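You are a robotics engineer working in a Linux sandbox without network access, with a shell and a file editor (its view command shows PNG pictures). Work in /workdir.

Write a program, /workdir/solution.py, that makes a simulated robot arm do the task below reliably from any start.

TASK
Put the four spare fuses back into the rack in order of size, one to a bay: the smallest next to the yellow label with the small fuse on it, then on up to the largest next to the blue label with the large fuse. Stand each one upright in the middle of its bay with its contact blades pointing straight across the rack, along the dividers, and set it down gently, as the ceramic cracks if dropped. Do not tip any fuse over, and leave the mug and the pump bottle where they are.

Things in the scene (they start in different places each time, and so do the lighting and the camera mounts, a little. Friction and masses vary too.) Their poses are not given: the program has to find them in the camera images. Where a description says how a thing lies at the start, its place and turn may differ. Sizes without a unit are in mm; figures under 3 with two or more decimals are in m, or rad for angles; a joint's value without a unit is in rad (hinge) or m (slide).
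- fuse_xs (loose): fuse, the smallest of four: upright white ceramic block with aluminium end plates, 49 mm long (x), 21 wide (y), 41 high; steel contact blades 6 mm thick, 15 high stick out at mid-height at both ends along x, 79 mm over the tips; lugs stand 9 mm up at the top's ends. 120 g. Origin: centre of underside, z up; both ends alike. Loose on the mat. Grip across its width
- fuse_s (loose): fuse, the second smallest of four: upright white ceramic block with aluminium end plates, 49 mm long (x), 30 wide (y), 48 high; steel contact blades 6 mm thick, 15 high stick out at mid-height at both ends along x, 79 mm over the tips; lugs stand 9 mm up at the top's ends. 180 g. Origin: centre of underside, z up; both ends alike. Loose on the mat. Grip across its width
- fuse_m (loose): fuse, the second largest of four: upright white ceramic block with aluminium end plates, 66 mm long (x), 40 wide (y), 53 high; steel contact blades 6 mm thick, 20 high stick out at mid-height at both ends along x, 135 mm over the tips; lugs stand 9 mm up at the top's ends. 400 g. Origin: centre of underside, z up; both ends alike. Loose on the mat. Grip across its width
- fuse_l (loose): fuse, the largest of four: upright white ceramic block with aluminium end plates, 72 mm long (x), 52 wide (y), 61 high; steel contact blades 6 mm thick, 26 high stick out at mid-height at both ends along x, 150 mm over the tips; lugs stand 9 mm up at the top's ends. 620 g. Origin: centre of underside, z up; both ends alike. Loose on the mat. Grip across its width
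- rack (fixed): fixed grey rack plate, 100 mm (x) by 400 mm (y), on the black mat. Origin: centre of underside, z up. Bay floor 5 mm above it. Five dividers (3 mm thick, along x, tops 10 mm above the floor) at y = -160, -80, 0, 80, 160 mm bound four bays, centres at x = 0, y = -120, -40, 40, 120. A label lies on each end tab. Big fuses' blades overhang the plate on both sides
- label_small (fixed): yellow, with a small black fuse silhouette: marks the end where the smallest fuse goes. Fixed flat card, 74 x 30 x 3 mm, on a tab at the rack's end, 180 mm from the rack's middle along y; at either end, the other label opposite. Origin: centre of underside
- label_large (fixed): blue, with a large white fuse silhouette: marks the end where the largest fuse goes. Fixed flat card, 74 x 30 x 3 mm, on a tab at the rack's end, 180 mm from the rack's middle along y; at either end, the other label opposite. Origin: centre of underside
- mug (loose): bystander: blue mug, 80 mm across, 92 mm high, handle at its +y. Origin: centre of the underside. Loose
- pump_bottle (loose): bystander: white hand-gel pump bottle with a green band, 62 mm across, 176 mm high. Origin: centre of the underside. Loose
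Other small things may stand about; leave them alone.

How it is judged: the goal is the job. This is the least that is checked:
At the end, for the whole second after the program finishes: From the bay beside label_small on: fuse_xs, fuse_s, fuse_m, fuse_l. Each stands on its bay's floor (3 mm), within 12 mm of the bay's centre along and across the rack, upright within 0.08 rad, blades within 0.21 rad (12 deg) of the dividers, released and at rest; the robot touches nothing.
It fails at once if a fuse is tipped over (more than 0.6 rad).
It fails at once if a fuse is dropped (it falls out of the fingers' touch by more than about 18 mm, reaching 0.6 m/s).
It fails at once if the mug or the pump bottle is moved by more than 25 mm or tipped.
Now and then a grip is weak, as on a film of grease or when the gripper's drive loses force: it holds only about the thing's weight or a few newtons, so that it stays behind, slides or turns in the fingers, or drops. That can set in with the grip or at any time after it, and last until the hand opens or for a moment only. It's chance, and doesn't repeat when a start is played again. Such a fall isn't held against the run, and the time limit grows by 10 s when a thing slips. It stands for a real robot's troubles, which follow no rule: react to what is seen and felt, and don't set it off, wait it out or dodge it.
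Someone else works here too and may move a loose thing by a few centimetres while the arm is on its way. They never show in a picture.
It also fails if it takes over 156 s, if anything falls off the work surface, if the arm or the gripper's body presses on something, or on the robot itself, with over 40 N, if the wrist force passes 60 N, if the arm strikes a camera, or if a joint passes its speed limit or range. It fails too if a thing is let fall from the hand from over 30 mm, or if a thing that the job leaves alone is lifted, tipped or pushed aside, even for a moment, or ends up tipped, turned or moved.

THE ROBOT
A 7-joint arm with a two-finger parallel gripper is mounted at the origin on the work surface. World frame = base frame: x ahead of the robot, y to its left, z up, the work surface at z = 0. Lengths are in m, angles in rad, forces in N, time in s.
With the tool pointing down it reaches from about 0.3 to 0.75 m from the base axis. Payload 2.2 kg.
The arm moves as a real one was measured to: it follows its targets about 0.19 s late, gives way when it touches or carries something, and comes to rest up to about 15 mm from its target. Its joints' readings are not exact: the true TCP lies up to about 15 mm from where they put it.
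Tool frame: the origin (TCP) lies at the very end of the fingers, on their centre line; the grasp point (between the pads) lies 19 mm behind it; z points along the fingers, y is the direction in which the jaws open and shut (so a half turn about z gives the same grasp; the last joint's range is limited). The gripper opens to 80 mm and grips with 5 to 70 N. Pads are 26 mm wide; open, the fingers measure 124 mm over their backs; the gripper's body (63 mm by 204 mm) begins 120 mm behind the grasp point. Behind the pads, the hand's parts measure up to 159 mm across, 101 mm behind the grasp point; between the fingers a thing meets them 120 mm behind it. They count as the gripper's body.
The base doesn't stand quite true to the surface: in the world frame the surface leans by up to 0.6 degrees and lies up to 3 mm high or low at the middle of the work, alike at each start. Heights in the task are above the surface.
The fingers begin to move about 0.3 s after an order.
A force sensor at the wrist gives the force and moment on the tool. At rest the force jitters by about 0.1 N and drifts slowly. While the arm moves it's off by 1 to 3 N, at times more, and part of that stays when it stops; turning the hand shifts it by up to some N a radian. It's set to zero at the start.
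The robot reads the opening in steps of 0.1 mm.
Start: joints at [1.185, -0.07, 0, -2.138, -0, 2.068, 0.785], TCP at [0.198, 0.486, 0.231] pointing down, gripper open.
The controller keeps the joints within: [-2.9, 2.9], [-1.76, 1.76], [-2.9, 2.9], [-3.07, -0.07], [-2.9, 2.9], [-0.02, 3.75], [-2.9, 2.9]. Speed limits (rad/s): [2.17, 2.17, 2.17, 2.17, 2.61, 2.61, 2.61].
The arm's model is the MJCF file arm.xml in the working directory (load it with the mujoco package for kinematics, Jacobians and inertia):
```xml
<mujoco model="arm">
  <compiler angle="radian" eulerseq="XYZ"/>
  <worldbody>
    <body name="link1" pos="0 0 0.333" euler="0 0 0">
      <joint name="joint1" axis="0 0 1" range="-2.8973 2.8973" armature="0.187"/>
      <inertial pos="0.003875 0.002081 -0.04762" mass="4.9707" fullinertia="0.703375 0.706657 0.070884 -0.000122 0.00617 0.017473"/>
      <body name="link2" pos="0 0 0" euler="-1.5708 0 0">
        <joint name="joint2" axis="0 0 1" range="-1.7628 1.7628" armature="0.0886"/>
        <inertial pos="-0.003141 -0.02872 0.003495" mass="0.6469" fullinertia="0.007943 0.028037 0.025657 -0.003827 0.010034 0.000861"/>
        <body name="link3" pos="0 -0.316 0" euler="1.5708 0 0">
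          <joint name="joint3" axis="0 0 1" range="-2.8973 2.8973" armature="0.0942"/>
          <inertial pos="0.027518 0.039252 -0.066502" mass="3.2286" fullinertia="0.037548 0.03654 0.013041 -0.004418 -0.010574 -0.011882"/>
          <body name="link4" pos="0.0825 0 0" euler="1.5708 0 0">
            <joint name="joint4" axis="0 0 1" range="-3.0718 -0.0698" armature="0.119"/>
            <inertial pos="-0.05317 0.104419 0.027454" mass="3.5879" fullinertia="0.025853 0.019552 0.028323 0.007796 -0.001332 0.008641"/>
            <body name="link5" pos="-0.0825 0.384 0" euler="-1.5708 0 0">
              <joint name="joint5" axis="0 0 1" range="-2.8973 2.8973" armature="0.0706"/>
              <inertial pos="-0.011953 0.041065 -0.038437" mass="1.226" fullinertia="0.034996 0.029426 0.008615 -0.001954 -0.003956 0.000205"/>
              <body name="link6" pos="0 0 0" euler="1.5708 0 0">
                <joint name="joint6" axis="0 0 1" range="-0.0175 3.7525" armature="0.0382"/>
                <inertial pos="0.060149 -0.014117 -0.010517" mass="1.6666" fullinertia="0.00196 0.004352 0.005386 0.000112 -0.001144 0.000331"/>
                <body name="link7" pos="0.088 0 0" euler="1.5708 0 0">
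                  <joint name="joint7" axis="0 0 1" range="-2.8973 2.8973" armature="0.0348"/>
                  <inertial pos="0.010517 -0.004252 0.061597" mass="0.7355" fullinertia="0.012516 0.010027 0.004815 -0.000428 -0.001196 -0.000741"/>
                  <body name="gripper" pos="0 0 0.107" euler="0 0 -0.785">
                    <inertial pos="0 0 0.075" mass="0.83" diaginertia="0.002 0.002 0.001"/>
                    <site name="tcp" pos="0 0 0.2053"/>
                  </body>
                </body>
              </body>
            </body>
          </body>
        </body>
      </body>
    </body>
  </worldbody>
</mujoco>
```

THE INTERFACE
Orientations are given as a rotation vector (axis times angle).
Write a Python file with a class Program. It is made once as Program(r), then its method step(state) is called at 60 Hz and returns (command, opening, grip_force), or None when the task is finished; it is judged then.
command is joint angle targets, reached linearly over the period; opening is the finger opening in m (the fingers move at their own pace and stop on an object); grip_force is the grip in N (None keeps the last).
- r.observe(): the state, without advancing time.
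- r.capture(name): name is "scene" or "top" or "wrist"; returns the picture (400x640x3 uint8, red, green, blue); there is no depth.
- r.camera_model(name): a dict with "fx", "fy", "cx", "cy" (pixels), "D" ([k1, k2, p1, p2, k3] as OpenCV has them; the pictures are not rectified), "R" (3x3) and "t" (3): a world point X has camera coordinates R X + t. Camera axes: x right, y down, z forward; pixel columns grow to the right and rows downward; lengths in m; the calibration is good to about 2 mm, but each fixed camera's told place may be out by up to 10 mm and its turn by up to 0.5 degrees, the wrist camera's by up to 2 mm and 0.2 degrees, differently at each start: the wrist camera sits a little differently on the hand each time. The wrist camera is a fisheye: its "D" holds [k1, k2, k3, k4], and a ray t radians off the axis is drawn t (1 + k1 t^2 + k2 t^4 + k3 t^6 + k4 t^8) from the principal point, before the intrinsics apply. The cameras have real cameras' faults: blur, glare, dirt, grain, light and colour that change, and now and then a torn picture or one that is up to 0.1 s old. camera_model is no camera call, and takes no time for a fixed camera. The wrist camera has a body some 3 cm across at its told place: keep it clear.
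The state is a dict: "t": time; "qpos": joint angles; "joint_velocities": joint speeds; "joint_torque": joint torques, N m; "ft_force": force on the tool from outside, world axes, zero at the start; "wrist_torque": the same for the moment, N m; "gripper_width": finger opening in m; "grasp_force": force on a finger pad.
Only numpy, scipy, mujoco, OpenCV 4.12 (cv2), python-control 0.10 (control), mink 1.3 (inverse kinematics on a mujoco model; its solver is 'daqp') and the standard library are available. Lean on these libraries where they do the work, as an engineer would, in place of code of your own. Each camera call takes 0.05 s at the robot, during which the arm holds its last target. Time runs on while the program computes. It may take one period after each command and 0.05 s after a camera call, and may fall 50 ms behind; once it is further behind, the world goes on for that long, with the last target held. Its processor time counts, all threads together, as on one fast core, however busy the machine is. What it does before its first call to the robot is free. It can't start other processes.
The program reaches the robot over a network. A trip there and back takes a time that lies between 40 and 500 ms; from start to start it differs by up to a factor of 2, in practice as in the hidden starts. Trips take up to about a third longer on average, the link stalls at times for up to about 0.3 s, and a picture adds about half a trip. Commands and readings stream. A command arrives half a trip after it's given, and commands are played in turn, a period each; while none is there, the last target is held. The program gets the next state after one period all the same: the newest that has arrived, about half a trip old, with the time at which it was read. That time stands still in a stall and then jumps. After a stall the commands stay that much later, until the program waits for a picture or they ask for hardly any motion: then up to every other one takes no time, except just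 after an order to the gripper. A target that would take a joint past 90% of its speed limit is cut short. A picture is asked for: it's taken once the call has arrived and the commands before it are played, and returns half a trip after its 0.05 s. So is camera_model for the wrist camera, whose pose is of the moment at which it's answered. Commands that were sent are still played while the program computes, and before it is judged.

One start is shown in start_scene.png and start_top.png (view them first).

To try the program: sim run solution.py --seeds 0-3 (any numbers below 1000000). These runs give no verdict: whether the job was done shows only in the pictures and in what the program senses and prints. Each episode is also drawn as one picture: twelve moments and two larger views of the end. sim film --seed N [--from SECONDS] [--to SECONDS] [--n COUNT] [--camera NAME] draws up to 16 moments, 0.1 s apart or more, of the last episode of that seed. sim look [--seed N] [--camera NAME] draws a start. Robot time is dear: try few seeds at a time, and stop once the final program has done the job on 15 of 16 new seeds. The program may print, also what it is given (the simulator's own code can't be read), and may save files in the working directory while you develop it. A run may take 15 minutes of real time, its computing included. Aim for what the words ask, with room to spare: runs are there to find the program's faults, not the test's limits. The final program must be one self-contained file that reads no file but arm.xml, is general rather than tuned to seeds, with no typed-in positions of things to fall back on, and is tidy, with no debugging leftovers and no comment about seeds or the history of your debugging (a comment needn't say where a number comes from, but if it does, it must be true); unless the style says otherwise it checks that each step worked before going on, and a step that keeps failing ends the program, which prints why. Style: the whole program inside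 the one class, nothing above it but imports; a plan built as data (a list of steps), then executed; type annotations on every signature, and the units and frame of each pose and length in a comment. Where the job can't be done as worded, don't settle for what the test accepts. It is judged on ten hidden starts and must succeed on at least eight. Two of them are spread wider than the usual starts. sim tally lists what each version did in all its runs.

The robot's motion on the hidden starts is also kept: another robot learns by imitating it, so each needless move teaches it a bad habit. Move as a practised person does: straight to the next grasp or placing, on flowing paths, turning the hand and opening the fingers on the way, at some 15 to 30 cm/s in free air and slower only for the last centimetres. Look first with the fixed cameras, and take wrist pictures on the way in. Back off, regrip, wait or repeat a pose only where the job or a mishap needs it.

```bash
cd /workdir; ls -la; sim --help; sim run --help; nproc; python -V
```

View /workdir/start_scene.png

View /workdir/start_top.png

```text
total 780
drwxr-xr-x  3 agent agent   4096 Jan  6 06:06 .
drwxr-xr-x 23 root  root    4096 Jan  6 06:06 ..
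-rw-r--r--  1 agent agent   2540 Jan  1  1970 arm.xml
drwxr-xr-x  2 agent agent   4096 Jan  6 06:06 pics
-rw-r--r--  1 agent agent 263421 Jan  1  1970 start_scene.png
-rw-r--r--  1 agent agent 512260 Jan  1  1970 start_top.png
usage: sim [-h] {run,look,film,tally} ...

positional arguments:
  {run,look,film,tally}

options:
  -h, --help            show this help message and exit
usage: sim run [-h] [--seeds SEEDS] [--film] program

positional arguments:
  program

options:
  -h, --help     show this help message and exit
  --seeds SEEDS
  --film
4
Python 3.13.15
```

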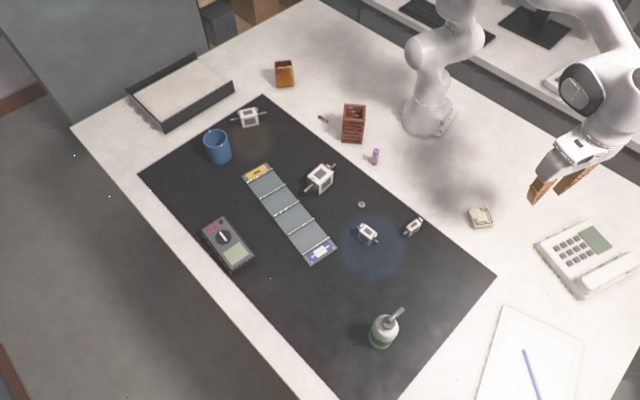

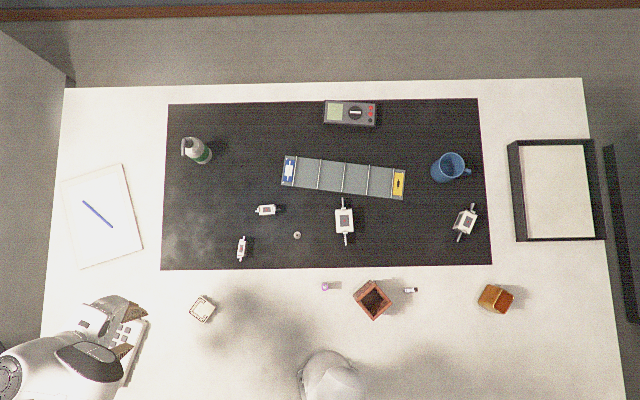

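```bash
cd /workdir; sim look --help; sim film --help; sim tally; ls pics; for s in 1 2 3; do sim look --seed $s --camera top; done; sim look --seed 1 --camera wrist; ls pics
```

```text
usage: sim look [-h] [--seed SEED] [--camera CAMERA]

options:
  -h, --help       show this help message and exit
  --seed SEED
  --camera CAMERA
usage: sim film [-h] [--seed SEED] [--from START] [--to STOP] [--n N]
                [--camera CAMERA]

options:
  -h, --help       show this help message and exit
  --seed SEED
  --from START
  --to STOP
  --n N
  --camera CAMERA
no runs yet
picture: /workdir/pics/look_1.png
picture: /workdir/pics/look_2.png
picture: /workdir/pics/look_3.png
picture: /workdir/pics/look_4.png
look_1.png
look_2.png
look_3.png
look_4.png
```

View /workdir/pics/look_1.png

View /workdir/pics/look_2.png

View /workdir/pics/look_3.png

View /workdir/pics/look_4.png

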